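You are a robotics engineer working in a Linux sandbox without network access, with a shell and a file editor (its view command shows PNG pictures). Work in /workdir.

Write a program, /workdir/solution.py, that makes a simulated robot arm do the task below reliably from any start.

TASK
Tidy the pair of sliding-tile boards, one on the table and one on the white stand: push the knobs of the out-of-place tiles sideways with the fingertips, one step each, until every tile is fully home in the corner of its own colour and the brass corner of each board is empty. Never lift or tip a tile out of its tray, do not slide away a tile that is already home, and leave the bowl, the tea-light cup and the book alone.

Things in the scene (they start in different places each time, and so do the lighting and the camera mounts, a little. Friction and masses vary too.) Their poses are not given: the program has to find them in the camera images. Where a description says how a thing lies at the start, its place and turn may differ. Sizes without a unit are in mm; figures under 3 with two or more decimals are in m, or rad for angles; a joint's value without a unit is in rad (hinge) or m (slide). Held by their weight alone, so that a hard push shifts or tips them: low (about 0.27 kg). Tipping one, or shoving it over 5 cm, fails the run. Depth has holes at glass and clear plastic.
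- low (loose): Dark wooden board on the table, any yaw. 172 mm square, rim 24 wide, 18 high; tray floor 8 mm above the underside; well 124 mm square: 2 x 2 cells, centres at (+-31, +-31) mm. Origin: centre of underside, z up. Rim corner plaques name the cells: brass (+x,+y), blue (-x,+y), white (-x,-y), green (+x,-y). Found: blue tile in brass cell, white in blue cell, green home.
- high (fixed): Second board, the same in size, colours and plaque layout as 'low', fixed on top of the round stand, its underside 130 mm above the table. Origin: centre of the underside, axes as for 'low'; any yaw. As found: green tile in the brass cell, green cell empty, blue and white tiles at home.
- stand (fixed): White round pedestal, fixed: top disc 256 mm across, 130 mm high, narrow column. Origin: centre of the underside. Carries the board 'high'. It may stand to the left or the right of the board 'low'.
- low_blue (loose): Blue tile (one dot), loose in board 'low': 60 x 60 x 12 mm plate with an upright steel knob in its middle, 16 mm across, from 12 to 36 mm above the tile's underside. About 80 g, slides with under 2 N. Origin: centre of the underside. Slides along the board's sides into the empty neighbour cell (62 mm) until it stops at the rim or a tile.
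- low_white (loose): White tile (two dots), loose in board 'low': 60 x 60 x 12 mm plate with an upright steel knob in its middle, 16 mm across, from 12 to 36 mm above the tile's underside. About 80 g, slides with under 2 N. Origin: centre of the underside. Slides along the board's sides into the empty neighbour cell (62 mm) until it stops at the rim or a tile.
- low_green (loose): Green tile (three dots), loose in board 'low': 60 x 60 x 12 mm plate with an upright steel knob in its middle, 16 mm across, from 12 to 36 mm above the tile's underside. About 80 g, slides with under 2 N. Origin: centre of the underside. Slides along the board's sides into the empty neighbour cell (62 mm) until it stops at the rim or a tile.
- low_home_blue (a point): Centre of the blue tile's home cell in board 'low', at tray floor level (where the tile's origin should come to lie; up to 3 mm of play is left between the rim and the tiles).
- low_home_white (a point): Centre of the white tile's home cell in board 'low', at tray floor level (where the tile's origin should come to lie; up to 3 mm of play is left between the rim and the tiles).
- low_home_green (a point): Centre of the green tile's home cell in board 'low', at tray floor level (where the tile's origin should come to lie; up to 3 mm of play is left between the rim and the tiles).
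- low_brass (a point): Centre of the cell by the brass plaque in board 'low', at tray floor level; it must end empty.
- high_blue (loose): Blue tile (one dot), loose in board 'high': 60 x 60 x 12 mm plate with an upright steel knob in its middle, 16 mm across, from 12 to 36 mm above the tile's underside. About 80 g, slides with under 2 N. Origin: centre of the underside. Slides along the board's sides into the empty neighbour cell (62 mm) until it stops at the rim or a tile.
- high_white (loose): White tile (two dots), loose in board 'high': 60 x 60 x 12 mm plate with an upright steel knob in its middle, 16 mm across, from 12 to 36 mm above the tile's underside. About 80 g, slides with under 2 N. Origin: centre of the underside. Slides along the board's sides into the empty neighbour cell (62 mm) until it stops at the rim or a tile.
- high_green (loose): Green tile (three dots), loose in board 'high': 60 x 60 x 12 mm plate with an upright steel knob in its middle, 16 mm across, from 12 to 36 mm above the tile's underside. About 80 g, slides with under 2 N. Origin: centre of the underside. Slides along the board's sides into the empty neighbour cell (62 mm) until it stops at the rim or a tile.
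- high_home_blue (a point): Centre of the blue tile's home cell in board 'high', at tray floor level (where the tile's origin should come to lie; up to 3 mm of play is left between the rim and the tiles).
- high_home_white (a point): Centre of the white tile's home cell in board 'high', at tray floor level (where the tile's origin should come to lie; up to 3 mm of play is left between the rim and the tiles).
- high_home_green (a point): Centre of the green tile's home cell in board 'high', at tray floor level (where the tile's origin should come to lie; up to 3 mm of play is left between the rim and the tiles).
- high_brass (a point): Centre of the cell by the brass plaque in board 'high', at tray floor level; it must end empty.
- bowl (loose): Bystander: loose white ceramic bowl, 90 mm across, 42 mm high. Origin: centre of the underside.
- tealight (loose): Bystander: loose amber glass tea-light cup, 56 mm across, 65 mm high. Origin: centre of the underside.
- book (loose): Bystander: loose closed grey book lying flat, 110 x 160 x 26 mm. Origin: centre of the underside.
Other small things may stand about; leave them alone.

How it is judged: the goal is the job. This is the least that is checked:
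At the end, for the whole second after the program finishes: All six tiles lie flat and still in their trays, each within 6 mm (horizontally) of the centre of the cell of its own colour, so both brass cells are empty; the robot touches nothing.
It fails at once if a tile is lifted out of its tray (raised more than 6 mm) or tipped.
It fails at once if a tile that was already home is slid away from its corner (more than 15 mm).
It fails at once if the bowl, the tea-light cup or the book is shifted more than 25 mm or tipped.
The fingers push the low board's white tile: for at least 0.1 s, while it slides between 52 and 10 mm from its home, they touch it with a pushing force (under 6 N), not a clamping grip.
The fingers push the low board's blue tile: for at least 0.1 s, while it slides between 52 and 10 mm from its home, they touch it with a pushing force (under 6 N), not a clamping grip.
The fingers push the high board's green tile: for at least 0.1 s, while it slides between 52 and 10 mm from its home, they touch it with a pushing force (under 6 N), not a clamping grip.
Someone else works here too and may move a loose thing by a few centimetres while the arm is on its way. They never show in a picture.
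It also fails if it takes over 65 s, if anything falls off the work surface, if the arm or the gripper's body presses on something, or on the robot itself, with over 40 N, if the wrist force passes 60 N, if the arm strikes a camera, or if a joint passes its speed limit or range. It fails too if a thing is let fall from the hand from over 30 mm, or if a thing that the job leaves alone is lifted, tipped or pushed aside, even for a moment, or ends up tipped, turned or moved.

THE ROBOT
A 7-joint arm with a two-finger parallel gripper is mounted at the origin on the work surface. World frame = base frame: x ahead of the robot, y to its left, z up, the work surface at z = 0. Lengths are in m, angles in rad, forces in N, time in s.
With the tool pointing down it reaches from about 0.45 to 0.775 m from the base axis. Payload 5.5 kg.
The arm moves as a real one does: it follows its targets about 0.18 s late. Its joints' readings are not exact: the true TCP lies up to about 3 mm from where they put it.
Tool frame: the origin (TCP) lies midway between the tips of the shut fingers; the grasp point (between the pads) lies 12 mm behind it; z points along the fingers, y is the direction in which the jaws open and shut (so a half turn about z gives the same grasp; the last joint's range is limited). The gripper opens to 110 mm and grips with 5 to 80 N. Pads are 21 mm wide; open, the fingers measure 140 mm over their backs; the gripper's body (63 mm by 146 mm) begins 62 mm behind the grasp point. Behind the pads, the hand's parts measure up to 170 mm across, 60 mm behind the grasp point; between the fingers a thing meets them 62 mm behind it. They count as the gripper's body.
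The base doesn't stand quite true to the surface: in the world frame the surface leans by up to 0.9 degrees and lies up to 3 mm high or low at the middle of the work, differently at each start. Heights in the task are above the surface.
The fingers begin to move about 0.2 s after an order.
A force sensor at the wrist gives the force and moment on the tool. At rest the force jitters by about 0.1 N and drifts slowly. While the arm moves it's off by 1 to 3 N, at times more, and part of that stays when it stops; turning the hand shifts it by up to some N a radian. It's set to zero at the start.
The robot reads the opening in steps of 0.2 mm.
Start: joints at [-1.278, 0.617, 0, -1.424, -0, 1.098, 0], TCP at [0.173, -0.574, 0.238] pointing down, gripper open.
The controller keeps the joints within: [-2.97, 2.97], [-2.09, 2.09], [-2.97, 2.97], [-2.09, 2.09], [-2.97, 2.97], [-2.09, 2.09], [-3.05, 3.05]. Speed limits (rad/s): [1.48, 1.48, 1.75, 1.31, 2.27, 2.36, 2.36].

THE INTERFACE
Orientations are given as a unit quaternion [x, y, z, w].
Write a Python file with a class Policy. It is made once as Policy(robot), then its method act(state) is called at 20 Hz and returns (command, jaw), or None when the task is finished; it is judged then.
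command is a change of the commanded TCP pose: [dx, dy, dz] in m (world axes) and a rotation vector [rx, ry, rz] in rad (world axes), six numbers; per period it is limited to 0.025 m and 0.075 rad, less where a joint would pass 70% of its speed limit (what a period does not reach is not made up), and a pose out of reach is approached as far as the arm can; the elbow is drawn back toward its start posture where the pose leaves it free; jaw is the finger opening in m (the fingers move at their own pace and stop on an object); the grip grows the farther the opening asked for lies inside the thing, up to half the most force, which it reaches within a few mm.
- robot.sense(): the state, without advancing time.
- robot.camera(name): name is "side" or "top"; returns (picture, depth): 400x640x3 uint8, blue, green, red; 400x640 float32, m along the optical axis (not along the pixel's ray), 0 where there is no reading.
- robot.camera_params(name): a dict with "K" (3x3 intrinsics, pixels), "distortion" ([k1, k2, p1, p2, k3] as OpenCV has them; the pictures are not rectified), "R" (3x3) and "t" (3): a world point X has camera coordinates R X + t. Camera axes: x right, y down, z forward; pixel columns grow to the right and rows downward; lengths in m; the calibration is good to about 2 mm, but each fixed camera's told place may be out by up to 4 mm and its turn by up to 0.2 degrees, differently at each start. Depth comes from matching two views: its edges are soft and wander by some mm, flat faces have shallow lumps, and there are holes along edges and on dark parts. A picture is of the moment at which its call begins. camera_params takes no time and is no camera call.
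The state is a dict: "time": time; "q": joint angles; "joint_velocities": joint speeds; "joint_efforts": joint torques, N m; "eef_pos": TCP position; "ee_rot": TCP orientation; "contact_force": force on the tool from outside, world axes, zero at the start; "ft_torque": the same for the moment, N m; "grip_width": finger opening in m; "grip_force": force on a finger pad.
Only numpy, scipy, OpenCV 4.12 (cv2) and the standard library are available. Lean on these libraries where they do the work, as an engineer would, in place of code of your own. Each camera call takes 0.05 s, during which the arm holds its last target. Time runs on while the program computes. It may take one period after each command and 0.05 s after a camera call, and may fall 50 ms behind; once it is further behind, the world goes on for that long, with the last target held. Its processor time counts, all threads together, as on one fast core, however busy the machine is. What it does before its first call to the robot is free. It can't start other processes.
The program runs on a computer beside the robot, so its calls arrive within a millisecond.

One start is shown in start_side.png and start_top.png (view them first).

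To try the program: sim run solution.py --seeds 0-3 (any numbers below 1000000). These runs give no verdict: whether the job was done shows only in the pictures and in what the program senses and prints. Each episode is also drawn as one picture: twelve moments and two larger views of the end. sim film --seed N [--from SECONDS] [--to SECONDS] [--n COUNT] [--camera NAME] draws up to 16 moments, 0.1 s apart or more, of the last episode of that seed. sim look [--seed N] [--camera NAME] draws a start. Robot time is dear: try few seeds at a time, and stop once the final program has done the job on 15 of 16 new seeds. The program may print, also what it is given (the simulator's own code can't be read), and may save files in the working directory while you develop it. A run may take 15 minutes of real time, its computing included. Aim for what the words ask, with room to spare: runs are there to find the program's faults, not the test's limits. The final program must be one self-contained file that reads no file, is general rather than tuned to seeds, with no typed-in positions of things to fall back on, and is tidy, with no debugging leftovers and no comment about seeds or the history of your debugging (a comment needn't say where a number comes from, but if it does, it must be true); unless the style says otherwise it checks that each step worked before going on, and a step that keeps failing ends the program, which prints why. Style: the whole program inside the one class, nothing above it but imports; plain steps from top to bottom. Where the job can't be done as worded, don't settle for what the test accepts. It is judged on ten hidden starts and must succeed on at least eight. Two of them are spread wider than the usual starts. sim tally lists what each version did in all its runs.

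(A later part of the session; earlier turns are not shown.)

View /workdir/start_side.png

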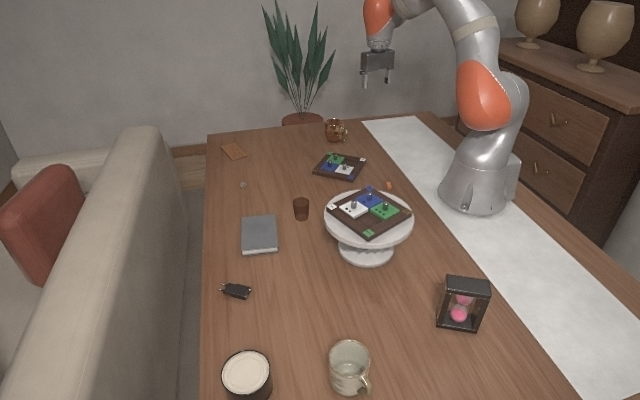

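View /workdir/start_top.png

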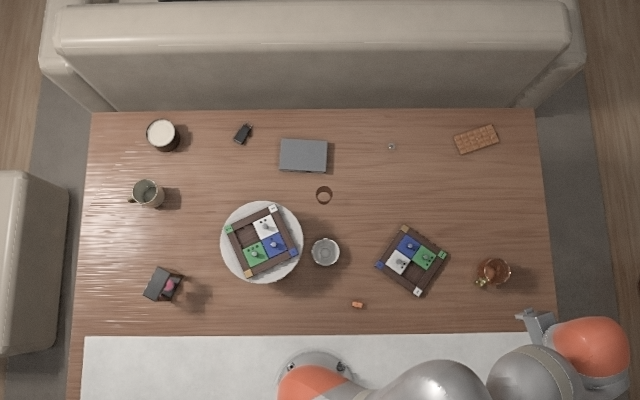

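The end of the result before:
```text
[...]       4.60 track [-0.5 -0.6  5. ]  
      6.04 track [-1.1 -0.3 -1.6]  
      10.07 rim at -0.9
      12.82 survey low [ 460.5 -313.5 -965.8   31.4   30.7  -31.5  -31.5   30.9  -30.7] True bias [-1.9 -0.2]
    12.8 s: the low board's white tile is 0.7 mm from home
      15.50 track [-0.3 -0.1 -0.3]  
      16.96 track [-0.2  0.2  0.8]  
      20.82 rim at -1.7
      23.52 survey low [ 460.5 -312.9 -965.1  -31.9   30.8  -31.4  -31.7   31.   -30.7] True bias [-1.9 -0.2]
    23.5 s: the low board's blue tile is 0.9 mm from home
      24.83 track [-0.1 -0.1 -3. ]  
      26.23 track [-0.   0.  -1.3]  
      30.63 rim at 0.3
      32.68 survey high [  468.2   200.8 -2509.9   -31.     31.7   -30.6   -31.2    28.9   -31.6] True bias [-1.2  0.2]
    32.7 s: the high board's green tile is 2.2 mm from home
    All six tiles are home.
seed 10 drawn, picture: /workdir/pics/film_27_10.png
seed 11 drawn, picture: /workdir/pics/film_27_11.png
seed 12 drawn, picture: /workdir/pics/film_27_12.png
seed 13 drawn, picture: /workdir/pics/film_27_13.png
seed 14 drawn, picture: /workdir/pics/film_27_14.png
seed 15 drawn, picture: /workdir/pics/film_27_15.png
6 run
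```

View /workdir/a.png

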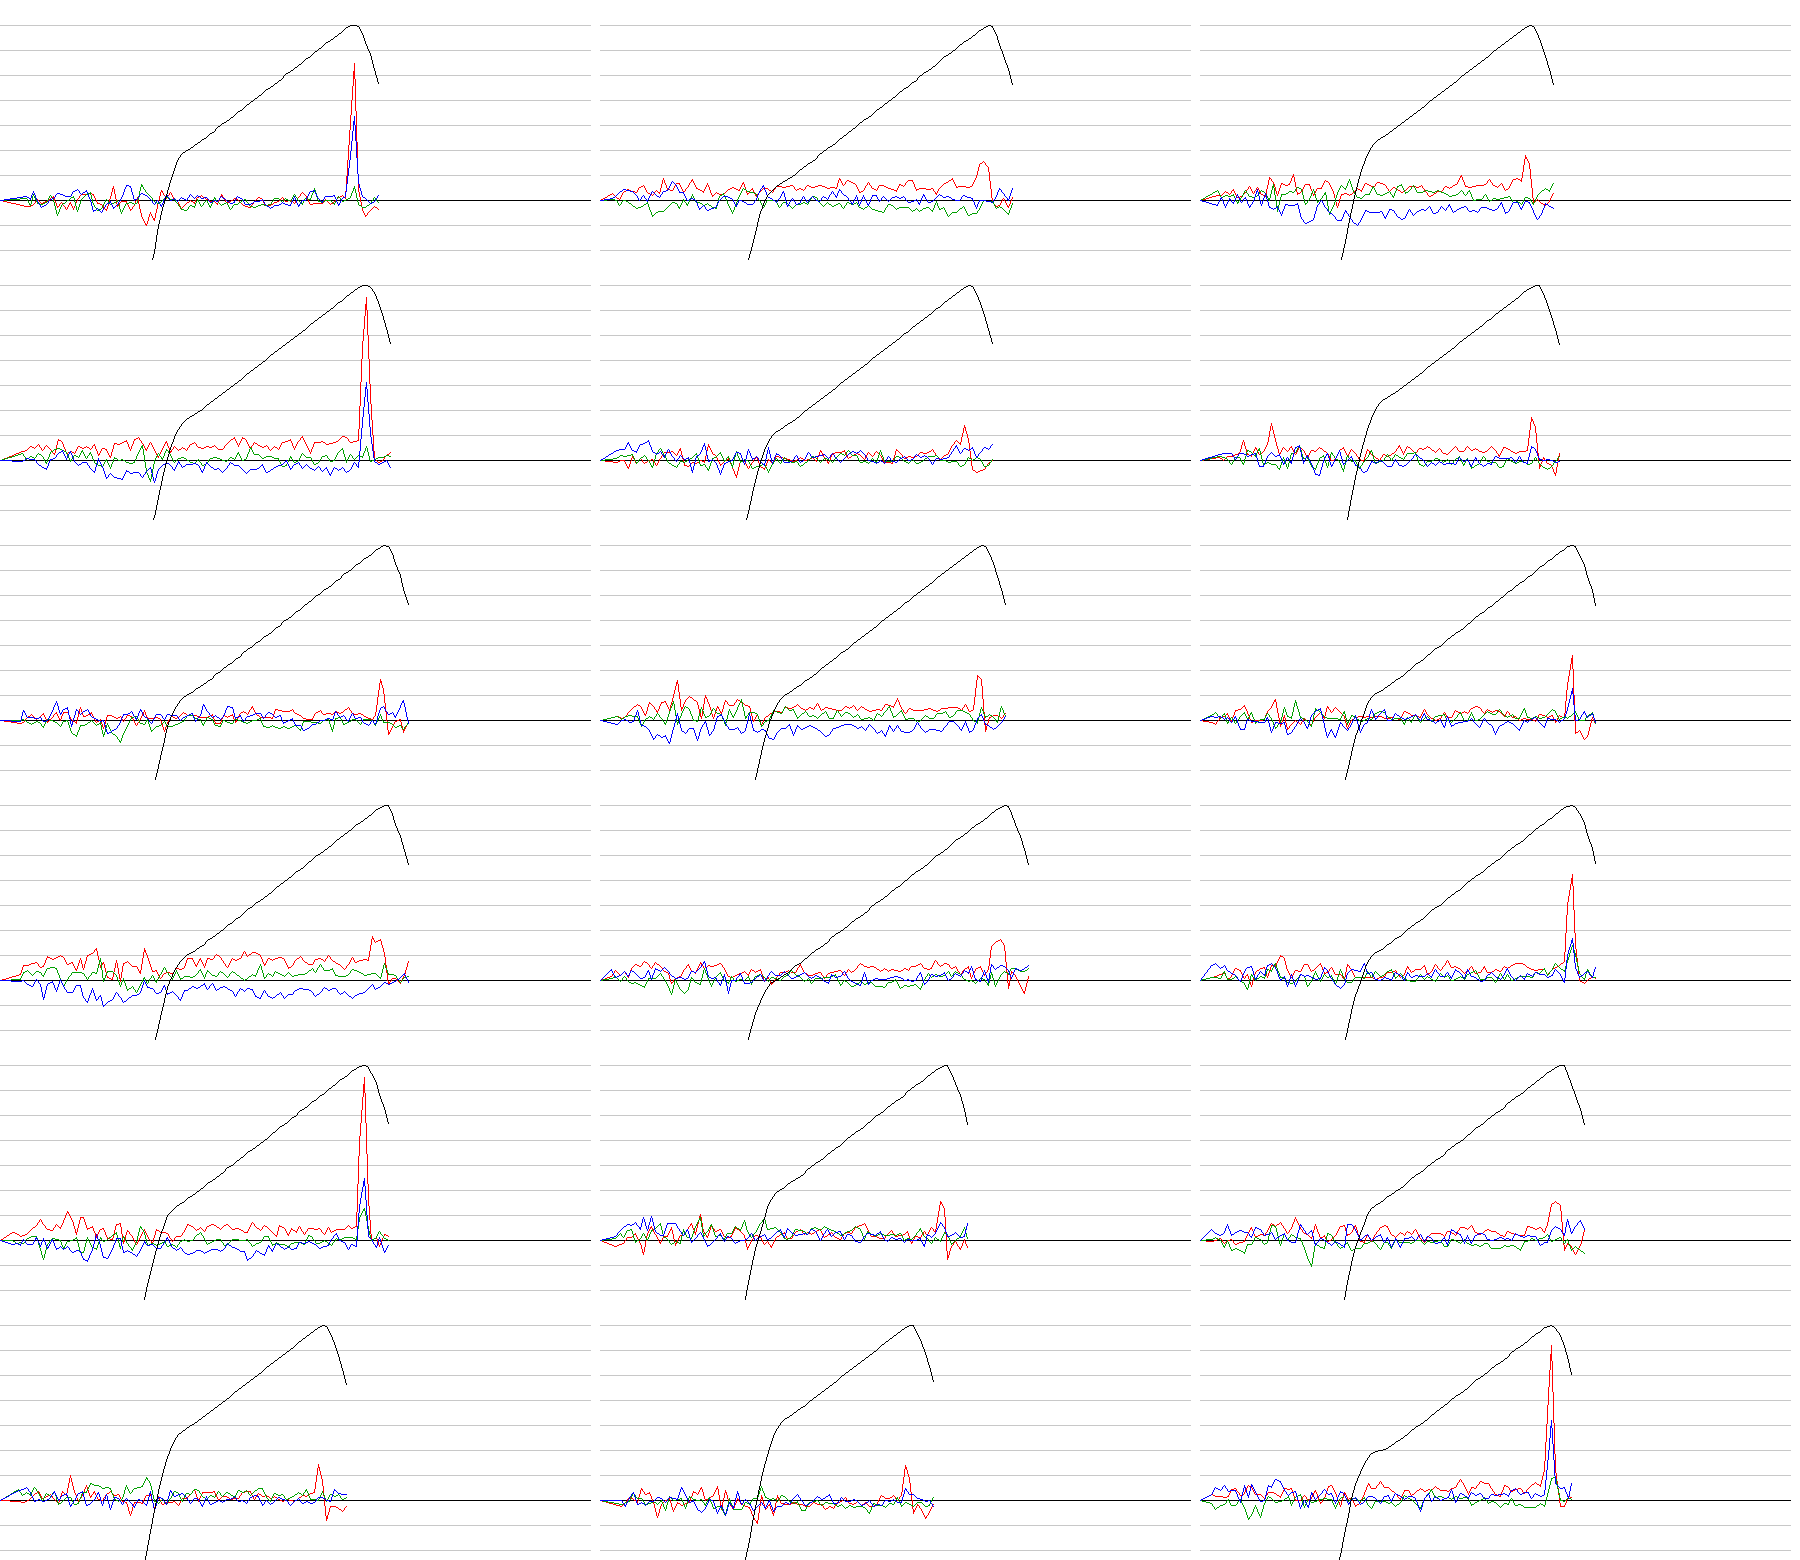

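View /workdir/pics/film_27_13.png

```bash
cd /workdir; sed -i '/self.dbg/d' solution.py; cat solution.py; awk 'length>120{print FILENAME": "FNR}' solution.py
```

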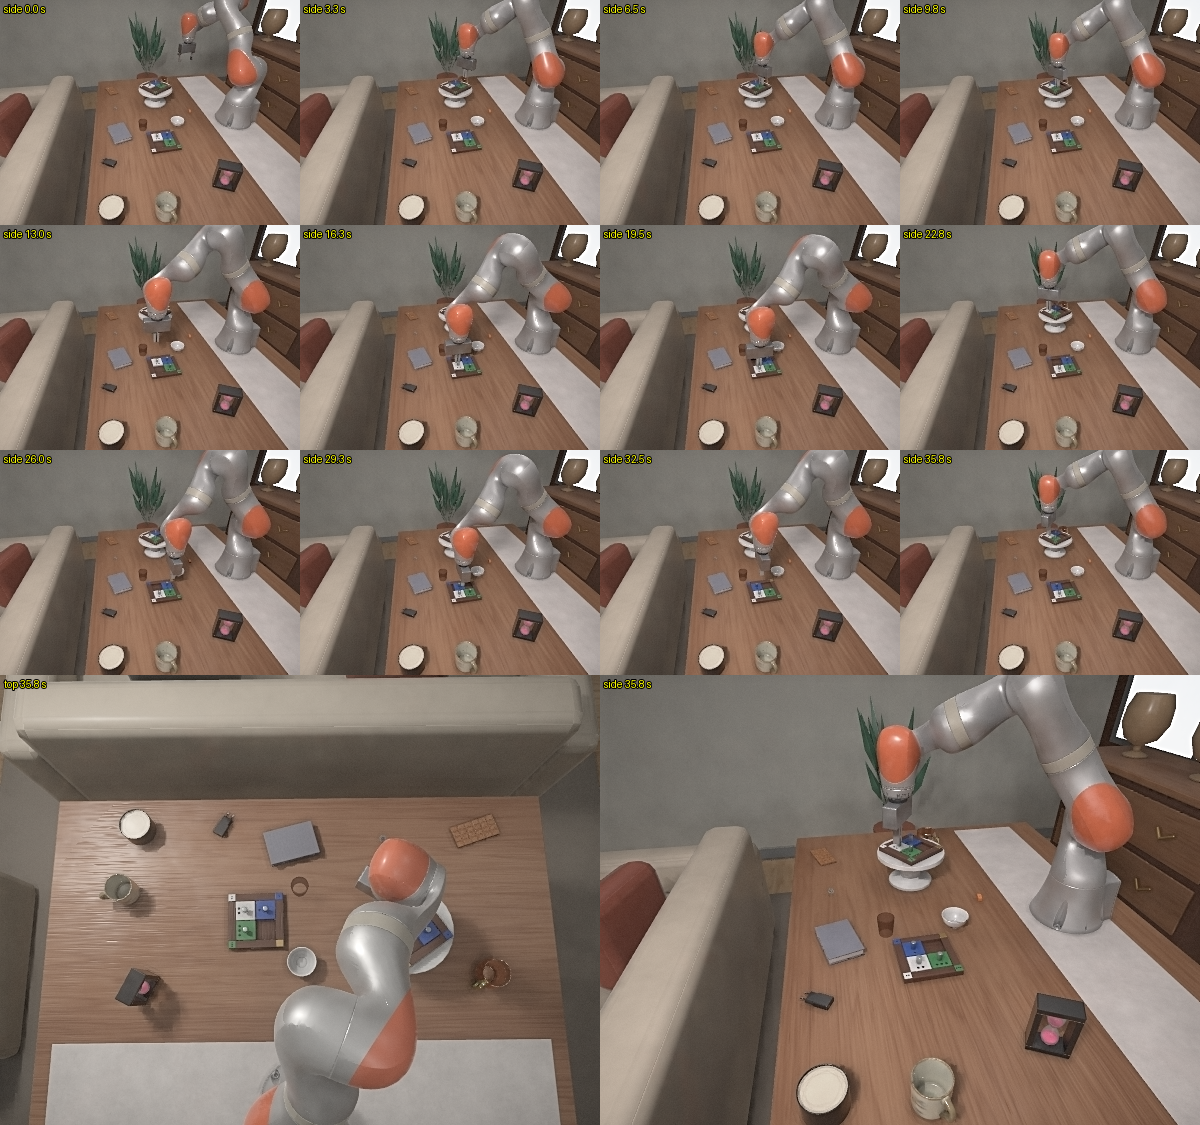

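```text
import cv2
import numpy as np
from scipy.spatial.transform import Rotation


class Policy:
    """Tidies two sliding-tile boards by pushing the knobs with the shut fingertips.

    Positions are in the table frame: the world frame, leant so that the table is z = 0.
    A board's "fit" holds its x, y and yaw, then each tile's x and y on the board.
    """

    PERIOD = 0.05
    LAST_PUSH_TIME = 54.0
    TRIES = 3
    WORK_MIDDLE = np.array([0.6, 0.0, 0.0])
    WORK_HALF = (0.40, 0.66)
    NEARBY = (0.21, 0.21)
    NEARBY_TURNS = np.radians(np.arange(-32, 33, 4))

    # The boards; heights are above a board's underside.
    UNDERSIDES = {"low": 0.0, "high": 0.130}
    COLOURS = ("blue", "white", "green")
    CORNERS = np.array([[-1, 1], [-1, -1], [1, -1], [1, 1]])  # blue, white, green, brass
    HOMES = 0.031 * CORNERS[:3]
    PLAQUES = 0.074 * CORNERS
    BOARD_HALF, WELL_HALF, TILE_HALF, PLAQUE_HALF, KNOB_RADIUS = 0.086, 0.062, 0.030, 0.011, 0.008
    FLOOR, RIM_TOP, TILE_TOP, KNOB_TOP = 0.008, 0.018, 0.020, 0.044

    # The hand; half sizes are along the tool's x and y.
    FINGERS_HALF = np.array([0.0105, 0.015])
    BODY_HALF = np.array([0.032, 0.073])
    BODY_ABOVE_TIP, WRIST_ABOVE_TIP = 0.072, 0.28
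    EASY_REACH = (0.43, 0.77)
    MOST_SPIN = 0.07

    # The push.
    TRAVEL_HEIGHT, HOVER_HEIGHT, PUSH_HEIGHT = 0.215, 0.072, 0.029
    RUN_UP = 0.014
    STOP_SHORT, OVERRUN = 0.009, 0.012
    CREEP_SPEED = 0.005
    SHARP_STEP, LASTING_STEP = 1.2, 0.45
    HOME_TOLERANCE, SHORT_TOLERANCE = 0.0045, 0.0018

    # The pictures, as brightness and two colour layers: blur in pixels, usual mismatch with a drawing.
    BLUR = (0.6, 1.4, 1.4)
    MISMATCH = (15, 5, 5)

    def __init__(self, robot):
        cv2.setNumThreads(1)
        self.robot = robot
        self.steps = self.run()

    def act(self, state):
        self.state = state
        command = next(self.steps, None)
        return None if command is None else (command, 0.0)

    # ------------------------------------------------------------------ the job

    def run(self):
        self.read_pose()
        ahead = self.attitude.apply([-1, 0, 0])
        self.yaw = np.arctan2(ahead[1], ahead[0])
        self.lean, self.origin = np.eye(3), np.zeros(3)
        try:
            self.level_cameras()
            boards = [self.find_board(name, z) for name, z in self.UNDERSIDES.items()]
            boards.sort(key=lambda board: np.linalg.norm(board["fit"][:2] - self.tip()[:2]))
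            for board in boards:
                yield from self.tidy(board)
            print("All six tiles are home.")
        except RuntimeError as reason:
            print("Stopped:", reason)
            yield from self.move([*self.tip()[:2], self.TRAVEL_HEIGHT])

    def tidy(self, board):
        """Push one tile at a time, checking from above after each, until all three are home."""
        tries = [0, 0, 0]
        step = self.next_push(board)
        while step is not None:
            tile, way = step
            name = f"the {board['name']} board's {self.COLOURS[tile]} tile"
            if tries[tile] == self.TRIES:
                raise RuntimeError(f"{name} is not home after {self.TRIES} tries")
            if self.state["time"] > self.LAST_PUSH_TIME:
                raise RuntimeError(f"no time is left to push {name}")
            tries[tile] += 1
            if (yield from self.get_behind_knob(board, tile, way)):
                yield from self.push(board, tile, way)
            yield from self.look_from_aside(board)
            gap = self.to_home(board)[tile]
            print(f"{self.state['time']:.1f} s: {name} is {1000 * np.linalg.norm(gap):.1f} mm from home")
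            stopped_short = tries[tile] == 1 and gap @ way > self.SHORT_TOLERANCE
            if not stopped_short:
                step = self.next_push(board)

    def next_push(self, board):
        """A stray tile whose way home is free and that way on the board; None if all are home."""
        tiles, gaps = board["fit"][3:].reshape(3, 2), self.to_home(board)
        strays = np.flatnonzero(np.linalg.norm(gaps, axis=1) > self.HOME_TOLERANCE)
        for tile in sorted(strays, key=lambda i: np.linalg.norm(gaps[i])):
            axis = np.argmax(abs(gaps[tile]))
            way = np.eye(2)[axis] * np.sign(gaps[tile, axis])
            end = tiles[tile] + way * abs(gaps[tile, axis])
            room = abs(np.delete(tiles, tile, axis=0) - end).max(axis=1).min()
            if room > 2 * self.TILE_HALF - self.HOME_TOLERANCE:
                return tile, way
        if len(strays):
            raise RuntimeError(f"no stray tile of the {board['name']} board has a free way home")
        return None

    def get_behind_knob(self, board, tile, way):
        """Lower the fingers behind the knob, following the board if it is moved meanwhile."""
        stepped_aside = False
        for _ in range(self.TRIES + 1):
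            start, yaw = self.push_start(board, tile, way)
            hover = [*start, board["z"] + self.HOVER_HEIGHT]
            yield from self.travel(hover, yaw)
            yield from self.settle(0.003)
            found, moved = self.track(board)
            if not found and not stepped_aside:
                yield from self.look_from_aside(board)
                stepped_aside = True
                continue
            if moved:
                continue
            if (yield from self.move([*start, board["z"] + self.PUSH_HEIGHT], speed=0.04, force_limit=4.0)):
                yield from self.settle(0.001)
                _, moved = self.track(board)
                if not moved:
                    return True
            yield from self.move(hover)
            yield from self.settle(0.005)
        return False

    def push(self, board, tile, way):
        """Slide the tile most of the way, creep on until it is felt to meet the rim, and back off."""
        direction = np.r_[self.turn(board["fit"][2]) @ way, 0]
        gap = self.to_home(board)[tile] @ way
        end = self.tip() + direction * (self.RUN_UP + gap)
        # If an earlier try stopped too soon, the rim lies a further `gap` beyond where it stopped.
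        no_rim_before = board["stops"].get((tile, *way), -np.inf) + gap - 0.001
        if (yield from self.move(end - direction * self.STOP_SHORT, speed=0.035, force_limit=3.5)):
            yield from self.settle(0.001)
            yield from self.creep(end, direction, no_rim_before)
            board["stops"][(tile, *way)] = (self.tip() - end) @ direction
        yield from self.move(self.tip() - direction * 0.008)
        yield from self.settle(0.003)

    def creep(self, end, direction, no_rim_before):
        """Inch on past the expected end until the resistance steps up.

        The fixed board gives a sharp step; the loose one starts to slide, so its step is small but lasts.
        """
        stride = self.CREEP_SPEED * self.PERIOD
        resistance = []
        for _ in range(round((self.STOP_SHORT + self.OVERRUN) / stride)):
            yield self.aim(self.target + self.lean @ direction * stride)
            resistance.append(-self.state["contact_force"] @ direction)
            rise = np.array(resistance[-4:]) - np.mean(resistance[-34:-4] or resistance[:1])
            may_be_rim = len(resistance) > 9 and (self.tip() - end) @ direction > no_rim_before
            if rise[-1] > self.SHARP_STEP or (may_be_rim and rise.mean() > self.LASTING_STEP):
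                break
        yield self.aim(self.state["eef_pos"] - direction * 0.002)

    def push_start(self, board, tile, way):
        """Where the fingertips come down for a push, and the hand's yaw.

        The broad side of the shut fingers leads, unless the hand only has room when turned a quarter.
        """
        fit = board["fit"]
        knob = fit[:2] + self.turn(fit[2]) @ fit[3:].reshape(3, 2)[tile]
        heading = fit[2] + np.arctan2(way[1], way[0])
        axes = self.turn(heading)
        length = self.RUN_UP + self.to_home(board)[tile] @ way
        tall = self.obstacles[self.obstacles[:, 2] > board["z"] + self.PUSH_HEIGHT + self.BODY_ABOVE_TIP - 0.015]
        options = []
        for quarter in (0, 1):
            start = knob - axes[:, 0] * (self.KNOB_RADIUS + self.FINGERS_HALF[quarter] + self.RUN_UP)
            offsets = abs((tall[:, :2] - start) @ axes - [length / 2, 0]) - [length / 2, 0]
            room = (offsets - np.roll(self.BODY_HALF, quarter)).max(axis=1).min(initial=0.015)
            options.append((room, start, heading + quarter * np.pi / 2))
        _, start, yaw = max(options, key=lambda option: option[0])
        # The last joint is at zero when the hand's yaw equals its bearing from the base.
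        yaws = yaw + np.pi * np.arange(-4, 5)
        yaws = yaws[abs(yaws - np.arctan2(start[1], start[0])) < 2.3]
        return start, yaws[np.argmin(abs(yaws - self.yaw))]

    def look_from_aside(self, board):
        """Swing the arm out of the top camera's view of the board and measure all its tiles."""
        bearing = np.arctan2(board["fit"][1], board["fit"][0])
        inward = -1 if bearing > 0 else 1
        for side in (inward, -inward):
            place = self.turn(bearing + side * 0.62) @ self.WORK_MIDDLE[:2]
            swing = np.arctan2(place[1], place[0]) - np.arctan2(self.target[1], self.target[0])
            yield from self.travel([*place, self.TRAVEL_HEIGHT], self.yaw + swing)
            yield from self.settle(0.01)
            if self.survey(board):
                return
        raise RuntimeError(f"the {board['name']} board cannot be seen clearly")

    def to_home(self, board):
        return self.HOMES - board["fit"][3:].reshape(3, 2)

    # ------------------------------------------------------------------ moving

    def tip(self):
        return self.lean.T @ (self.state["eef_pos"] - self.origin)

    def travel(self, goal, yaw):
        """Go straight to a nearby place at the same height; else up, around the base and down."""
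        here = self.tip()
        if np.linalg.norm(goal[:2] - here[:2]) < 0.16 and abs(goal[2] - here[2]) < 0.02:
            yield from self.move(goal, yaw, speed=0.2)
            return
        if here[2] < self.TRAVEL_HEIGHT - 0.01:
            yield from self.move([*here[:2], self.TRAVEL_HEIGHT])
            yield from self.settle(0.02)
        yield from self.move([*goal[:2], self.TRAVEL_HEIGHT], yaw, speed=0.28, arc=True)
        if goal[2] < self.TRAVEL_HEIGHT:
            yield from self.settle(0.02)
            yield from self.move(goal)

    def move(self, goal, yaw=None, speed=0.18, arc=False, force_limit=np.inf):
        """Move smoothly at a mean speed; stop and return False if a force resists the move."""
        start, goal = self.target, self.origin + self.lean @ goal
        spin = 0.0 if yaw is None else yaw - self.yaw
        distance = np.linalg.norm(goal - start)
        count = int(np.ceil(max(distance / speed, abs(spin) / 0.9, 0.3) / self.PERIOD))
        share = np.linspace(0, 1, count + 1)
        share = share ** 2 * (3 - 2 * share)
        path = start + share[:, None] * (goal - start)
        if arc:
            sweep = complex(*start[:2]) * (complex(*goal[:2]) / complex(*start[:2])) ** share
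            path[:, 0], path[:, 1] = sweep.real, sweep.imag
        resting_force = self.state["contact_force"]
        for point, twist in zip(path[1:], spin * np.diff(share)):
            yield self.aim(point, twist)
            if (resting_force - self.state["contact_force"]) @ (goal - start) > force_limit * max(distance, 1e-6):
                yield self.aim(np.array(self.state["eef_pos"]))
                return False
        return True

    def aim(self, point, twist=0.0):
        """The command that puts the arm's target at a world point and turns the hand further.

        The hand points down, but tilts a little where that keeps the wrist within easy reach.
        """
        self.yaw += twist
        radius = np.hypot(point[0], point[1])
        tilt = (radius - np.clip(radius, *self.EASY_REACH)) / self.WRIST_ABOVE_TIP
        attitude = (Rotation.from_rotvec(np.array([point[1], -point[0], 0]) * tilt / radius)
                    * Rotation.from_euler("yz", [np.pi, self.yaw]))
        spin = (attitude * self.attitude.inv()).as_rotvec()
        spin /= max(1.0, np.linalg.norm(spin) / self.MOST_SPIN)
        command = np.r_[point - self.target, spin]
        self.target, self.attitude = point, Rotation.from_rotvec(spin) * self.attitude
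        return command

    def settle(self, within):
        """Wait for the arm to catch up; if it comes to rest short of its target, send the remainder."""
        goal = self.target
        for _ in range(self.TRIES):
            for _ in range(20):
                before = np.array(self.state["eef_pos"])
                if np.linalg.norm(goal - before) < within:
                    return
                yield self.aim(self.target)
                if np.linalg.norm(self.state["eef_pos"] - before) < 0.0001:
                    break
            self.read_pose()
            yield from self.move(self.lean.T @ (goal - self.origin), speed=0.06, force_limit=6.0)
        raise RuntimeError("the arm does not reach its target")

    def read_pose(self):
        """With the arm at rest, its target is where it is."""
        self.target, self.attitude = np.array(self.state["eef_pos"]), Rotation.from_quat(self.state["ee_rot"])

    @staticmethod
    def turn(angle):
        return np.array([[np.cos(angle), -np.sin(angle)], [np.sin(angle), np.cos(angle)]])

    # ------------------------------------------------------------------ seeing

    def level_cameras(self):
        """Refer each camera to the table it sees; note the white of the stand and where tall things are."""
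        self.cameras, planes = {}, []
        for name in ("top", "side"):
            camera = self.cameras[name] = dict(self.robot.camera_params(name))
            pictures, depths = zip(*(self.robot.camera(name) for _ in range(3)))
            depth = np.median(depths, axis=0)
            pixels = np.indices(depth.shape, float)[::-1].reshape(2, -1).T
            rays = cv2.undistortPoints(pixels[:, None].copy(), camera["K"], camera["distortion"])
            camera["rays"] = np.dstack([rays.reshape(*depth.shape, 2), np.ones(depth.shape)])
            cloud = ((camera["rays"] * depth[..., None])[depth > 0] - camera["t"]) @ camera["R"] - self.WORK_MIDDLE
            points = cloud[(abs(cloud) < [0.28, 0.5, 0.025]).all(axis=1)]
            terms, plane = np.c_[points[:, :2], np.ones(len(points))], np.zeros(3)
            for band in (0.025, 0.01, 0.006, 0.006):
                near = abs(terms @ plane - points[:, 2]) < band
                plane = np.linalg.lstsq(terms[near], points[near, 2], rcond=None)[0]
            planes.append(plane)
            lean, origin = self.table_frame(plane)
            camera["R"], camera["t"] = camera["R"] @ lean, camera["R"] @ origin + camera["t"]
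            in_work = (abs(cloud[:, :2]) < self.WORK_HALF).all(axis=1)
            cloud = (cloud + self.WORK_MIDDLE - origin) @ lean
            stand = pictures[0][depth > 0][in_work & (abs(cloud[:, 2] - self.UNDERSIDES["high"]) < 0.005)]
            if len(stand) < 50:
                raise RuntimeError(f"the {name} camera does not see the stand")
            brightness = stand.sum(axis=1)
            camera["white"] = np.float32(np.median(stand[brightness >= np.median(brightness)], axis=0))
            if name == "top":
                self.obstacles = cloud[(cloud[:, 2] > 0.05) & (cloud[:, 2] < self.TRAVEL_HEIGHT)]
        plane = np.mean(planes, axis=0)
        plane[2] = np.clip(plane[2], -0.003, 0.003)
        self.lean, self.origin = self.table_frame(plane)

    def table_frame(self, plane):
        """Rotation and origin of the table, from its two slopes and its height at the middle."""
        lean = Rotation.from_rotvec([plane[1], -plane[0], 0]).as_matrix()
        return lean, self.WORK_MIDDLE + [0, 0, plane[2]] - lean @ self.WORK_MIDDLE

    def find_board(self, name, z):
        """Find a board from above, then place it midway between the two cameras' opinions."""
        board = {"name": name, "z": z, "stops": {}, "bias": {"top": np.zeros(2), "side": np.zeros(2)}}
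        board["fit"] = self.search([self.view("top", board)], self.WORK_MIDDLE[:2], self.WORK_HALF,
                                   np.radians(np.arange(-180, 180, 8)), cell=0.007)
        if not any(self.survey(board) for _ in range(self.TRIES)):
            raise RuntimeError(f"the {name} board was not found")
        other, shown = self.refine([self.view("side", board)], board["fit"], free=3)
        shift = (other - board["fit"])[:2] / 2
        if shown.sum() >= 2 and np.linalg.norm(shift) < 0.01:
            board["fit"][:2] += shift
            board["bias"] = {"top": -shift, "side": shift}
        return board

    def survey(self, board):
        """Measure the board and each tile from above; False unless all three tiles show."""
        views = [self.view("top", board)]
        pose = self.search(views, board["fit"][:2], self.NEARBY, board["fit"][2] + self.NEARBY_TURNS)
        local = self.grid((self.WELL_HALF, self.WELL_HALF), 0.001)
        well = self.colour_map(views, pose[:2] + local @ self.turn(pose[2]).T)
        tiles = []
        for colour in range(3):
            _, _, _, (column, row) = cv2.minMaxLoc(cv2.blur(well[..., colour], (61, 61), borderType=cv2.BORDER_CONSTANT))
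            tiles.extend(local[row, column])
        fit, shown = self.refine(views, np.r_[pose, tiles], free=9, least_seen=0.85)
        found = shown.all() and abs(fit[3:]).max() < self.WELL_HALF - self.TILE_HALF + 0.004
        if found:
            board["fit"] = fit
        return found

    def track(self, board):
        """Follow the board as a whole while the hand hides part of it. Returns (found, moved)."""
        views, last = [self.view(name, board) for name in self.cameras], board["fit"]
        pose = self.search(views, last[:2], self.NEARBY, last[2] + self.NEARBY_TURNS, last[3:].reshape(3, 2))
        fit, shown = self.refine(views, np.r_[pose, last[3:]], free=3)
        found = shown.sum() >= 2
        moved = found and np.linalg.norm((fit - last)[:3] * [1, 1, self.BOARD_HALF]) > 0.003
        if moved:
            board["fit"] = fit
        return found, moved

    def view(self, name, board):
        """A picture, with the pixels marked that have a tile's colour and that nothing taller hides."""
        camera = self.cameras[name]
        picture, depth = self.robot.camera(name)
        view = dict(camera, t=camera["t"] + camera["R"] @ [*board["bias"][name], board["z"]])
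        height = depth * (view["rays"] @ view["R"][:, 2]) - view["t"] @ view["R"][:, 2]
        hidden = cv2.dilate(np.uint8((height > self.KNOB_TOP + 0.012) & (depth > 0)), np.ones((5, 5)))
        hidden |= cv2.morphologyEx(np.uint8(depth == 0), cv2.MORPH_OPEN, np.ones((5, 5)))
        x, y, z = self.tip() - [0, 0, board["z"]]
        fingers = (0, 0, *self.FINGERS_HALF + 0.004, z - 0.003, z + self.BODY_ABOVE_TIP)
        outline = self.project(view, (x, y, self.yaw), [fingers])[0]
        cv2.fillConvexPoly(hidden, cv2.convexHull(np.int32(outline.round())), 1)
        clear = hidden == 0

        blue, green, red = cv2.split(picture / camera["white"])
        colours = np.dstack([(blue > 1.3 * red) & (blue > 1.2 * green),
                             (blue > 0.85 * red) & (blue < 1.18 * red) & (green < 1.15 * red) & (green > 0.45),
                             (green > 1.2 * red) & (green > 1.1 * blue)])
        raised = clear & ((height > self.FLOOR) | (depth == 0))
        view["clear"] = clear
        view["colours"] = np.float32(np.dstack([colours & raised[..., None], clear]))
        view["picture"] = cv2.GaussianBlur(np.float32(cv2.cvtColor(picture, cv2.COLOR_BGR2YCrCb)), (0, 0), 0.6)
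        return view

    def search(self, views, middle, half, yaws, tiles=None, cell=0.004):
        """A board's rough x, y and yaw, by matching its colour pattern on a map seen from above."""
        places = middle + self.grid(half, cell)
        seen = self.colour_map(views, places)
        matches = []
        for yaw in yaws:
            local = self.grid((0.12, 0.12), cell) @ self.turn(yaw)
            ring = abs(local).max(axis=2)
            pattern = np.zeros((*ring.shape, 4), np.float32)
            pattern[ring < self.BOARD_HALF] = [-1, -1, -1, 0]
            if tiles is None:
                pattern[ring < self.WELL_HALF] = [1, 0.2, 1, -0.1]  # many things are white, so it counts little
            for colour in range(3):
                if tiles is not None:
                    cover = abs(local - tiles[colour]).max(axis=2) < self.TILE_HALF
                    pattern[cover, colour], pattern[cover, 3] = 1, -0.1
                pattern[abs(local - self.PLAQUES[colour]).max(axis=2) < self.PLAQUE_HALF, colour] = 3
            _, score, _, (column, row) = cv2.minMaxLoc(cv2.matchTemplate(seen, pattern, cv2.TM_CCORR))
            matches.append((score, *places[row + len(ring) // 2, column + len(ring) // 2], yaw))
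        return np.array(max(matches)[1:])

    def colour_map(self, views, places):
        """How blue, white, green and visible a grid of places is at the height of the tiles' tops."""
        first = places[0, 0]
        plane = np.transpose([[*places[0, 1] - first, 0, 0], [*places[1, 0] - first, 0, 0], [*first, self.TILE_TOP, 1]])
        total = 0
        for view in views:
            to_grid = np.linalg.inv(np.c_[view["R"], view["t"]] @ plane)
            maps = cv2.initUndistortRectifyMap(view["K"], view["distortion"], to_grid, np.eye(3),
                                               places.shape[1::-1], cv2.CV_32FC1)
            total += cv2.remap(view["colours"], *maps, cv2.INTER_LINEAR)
        return total

    def refine(self, views, guess, free, least_seen=0.3):
        """Adjust the first `free` numbers of a fit until a drawing of the board matches the pictures.

        Returns the fit and, for each tile, whether enough of it shows there in its own colour.
        """
        units = np.diag([0.001, 0.001, 0.015] + [0.001] * 6)[:free]
        fit = guess
        for _ in range(12):
            patches = [patch for view in views if (patch := self.cut_patch(view, fit))]
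            if not patches:
                return guess, np.zeros(3, bool)
            errors = self.misfit(patches, fit)
            slopes = np.array([self.misfit(patches, fit + unit) - self.misfit(patches, fit - unit) for unit in units]) / 2
            weighted = slopes / (1 + errors ** 2)
            step = np.linalg.solve(weighted @ slopes.T + 0.1 * np.eye(free), weighted @ errors)
            fit = fit - np.clip(step, -3, 3) @ units
            if abs(step).max() < 0.12:
                break
        return fit, np.any([(patch["seen"] > least_seen) & (patch["coloured"] > 0.35) for patch in patches], axis=0)

    def misfit(self, patches, fit):
        """Drawing minus picture over the unhidden pixels, in units of the usual mismatch."""
        errors = []
        for patch in patches:
            layers = cv2.split(self.draw(patch, fit, patch["palette"]))
            drawing = cv2.merge([cv2.GaussianBlur(layer, (0, 0), blur) for layer, blur in zip(layers, self.BLUR)])
            errors.append((drawing - patch["picture"])[patch["clear"]] / self.MISMATCH)
        return np.concatenate(errors).ravel()

    def cut_patch(self, view, fit):
        """The part of a view that shows the board, with the colour that each of its parts has there."""
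        corners = self.project(view, fit, [(0, 0, self.BOARD_HALF, self.BOARD_HALF, 0, self.KNOB_TOP)])[0]
        size = view["clear"].shape[::-1]
        (left, top), (right, bottom) = np.clip([corners.min(axis=0) - 2, corners.max(axis=0) + 3], 0, size).astype(int)
        patch = dict(view, corner=(left, top))
        for key in ("picture", "clear", "colours"):
            patch[key] = view[key][top:bottom, left:right]
        if patch["clear"].sum() < 100:
            return None
        parts = np.dstack([self.draw(patch, fit, three) for three in np.hsplit(255 * np.eye(24), 8)]) / 255
        clear = patch["clear"] = patch["clear"] & (parts[..., -1] < 0.1)
        if clear.sum() < 100:
            return None
        patch["palette"] = np.empty((24, 3))
        # A tile's side is held near a darker shade of its top, so that it cannot pass for its neighbour.
        shading = np.eye(24)[3:6] - 0.7 * np.eye(24)[:3]
        prior = 30 * shading.T @ shading + 0.01 * np.eye(24)
        for layer, (blur, black) in enumerate(zip(self.BLUR, (0, 128, 128))):
            shares, values = cv2.GaussianBlur(parts, (0, 0), blur)[clear], patch["picture"][clear, layer]
            patch["palette"][:, layer] = black + np.linalg.solve(shares.T @ shares + prior, shares.T @ (values - black))
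        tops = parts[..., :3]
        patch["seen"] = tops[clear].sum(axis=0) / (tops.sum(axis=(0, 1)) + 1)
        patch["coloured"] = (tops * patch["colours"][..., :3])[clear].sum(axis=0) / (tops[clear].sum(axis=0) + 1)
        return patch

    def draw(self, patch, fit, palette, zoom=4):
        """Paint the board as a camera sees it, from the bottom up, each part in its row of the palette."""
        tops, sides, dots, knobs, plaques, rim, floor, wall, knob_top, around = 0, 3, 6, 9, 12, 16, 17, 18, 19, -1
        outer, inner, half, knob = self.BOARD_HALF, self.WELL_HALF, self.TILE_HALF, 0.8 * self.KNOB_RADIUS
        tiles = list(enumerate(fit[3:].reshape(3, 2)))
        eye = (-patch["t"] @ patch["R"])[:2] - fit[:2]
        near_x, near_y = np.sign(eye @ self.turn(fit[2])) * (outer + inner) / 2
        blocks = [(rim, 0, 0, outer, outer, self.RIM_TOP, self.RIM_TOP),
                  (wall, 0, 0, inner, inner, self.RIM_TOP, self.RIM_TOP),
                  (floor, 0, 0, inner, inner, self.FLOOR, self.FLOOR)]
        blocks += [(sides + i, x, y, half, half, self.FLOOR, self.TILE_TOP) for i, (x, y) in tiles]
        blocks += [(rim, near_x, 0, (outer - inner) / 2, outer, 0, self.RIM_TOP),
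                   (rim, 0, near_y, outer, (outer - inner) / 2, 0, self.RIM_TOP)]
        blocks += [(plaques + i, x, y, self.PLAQUE_HALF, self.PLAQUE_HALF, self.RIM_TOP, self.RIM_TOP + 0.0015)
                   for i, (x, y) in enumerate(self.PLAQUES)]
        blocks += [(sides + i, x, y, half, half, self.RIM_TOP, self.TILE_TOP) for i, (x, y) in tiles]
        blocks += [(tops + i, x, y, half, half, self.TILE_TOP, self.TILE_TOP) for i, (x, y) in tiles]
        blocks += [(dots + i, x + 0.014 * (dot - i / 2), y - 0.02, 0.003, 0.003, self.TILE_TOP, self.TILE_TOP)
                   for i, (x, y) in tiles for dot in range(i + 1)]
        blocks += [(knobs + i, x, y, knob, knob, self.TILE_TOP, self.KNOB_TOP) for i, (x, y) in tiles]
        blocks += [(knob_top, x, y, knob, knob, self.KNOB_TOP, self.KNOB_TOP) for _, (x, y) in tiles]
        pixels = (self.project(patch, fit, np.array(blocks)[:, 1:]) - patch["corner"] + 0.5) * zoom - 0.5
        rows, columns = patch["clear"].shape
        canvas = np.empty((rows * zoom, columns * zoom, 3), np.uint8)
        cv2.rectangle(canvas, (0, 0), canvas.shape[1::-1], palette[around].tolist(), cv2.FILLED)
        for block, outline in zip(blocks, np.int32(np.round(16 * pixels))):
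            cv2.fillConvexPoly(canvas, cv2.convexHull(outline), palette[block[0]].tolist(), shift=4)
        return np.float32(cv2.resize(canvas, (columns, rows), interpolation=cv2.INTER_AREA))

    def project(self, view, pose, blocks):
        """The eight corner pixels of blocks (x, y, half x, half y, bottom, top) in a frame at x, y, yaw."""
        blocks = np.asarray(blocks)
        points = np.empty((len(blocks), 2, 4, 3))
        flat = blocks[:, None, :2] + self.CORNERS * blocks[:, None, 2:4]
        points[..., :2] = (pose[:2] + flat @ self.turn(pose[2]).T)[:, None]
        points[..., 2] = blocks[:, 4:, None]
        pixels, _ = cv2.projectPoints(points.reshape(-1, 3), cv2.Rodrigues(view["R"])[0], view["t"],
                                      view["K"], view["distortion"])
        return pixels.reshape(-1, 8, 2)

    @staticmethod
    def grid(half, cell):
        x, y = (cell * np.arange(-round(h / cell), round(h / cell) + 1) for h in half)
        return np.dstack(np.meshgrid(x, y))
solution.py: 345
solution.py: 433
```

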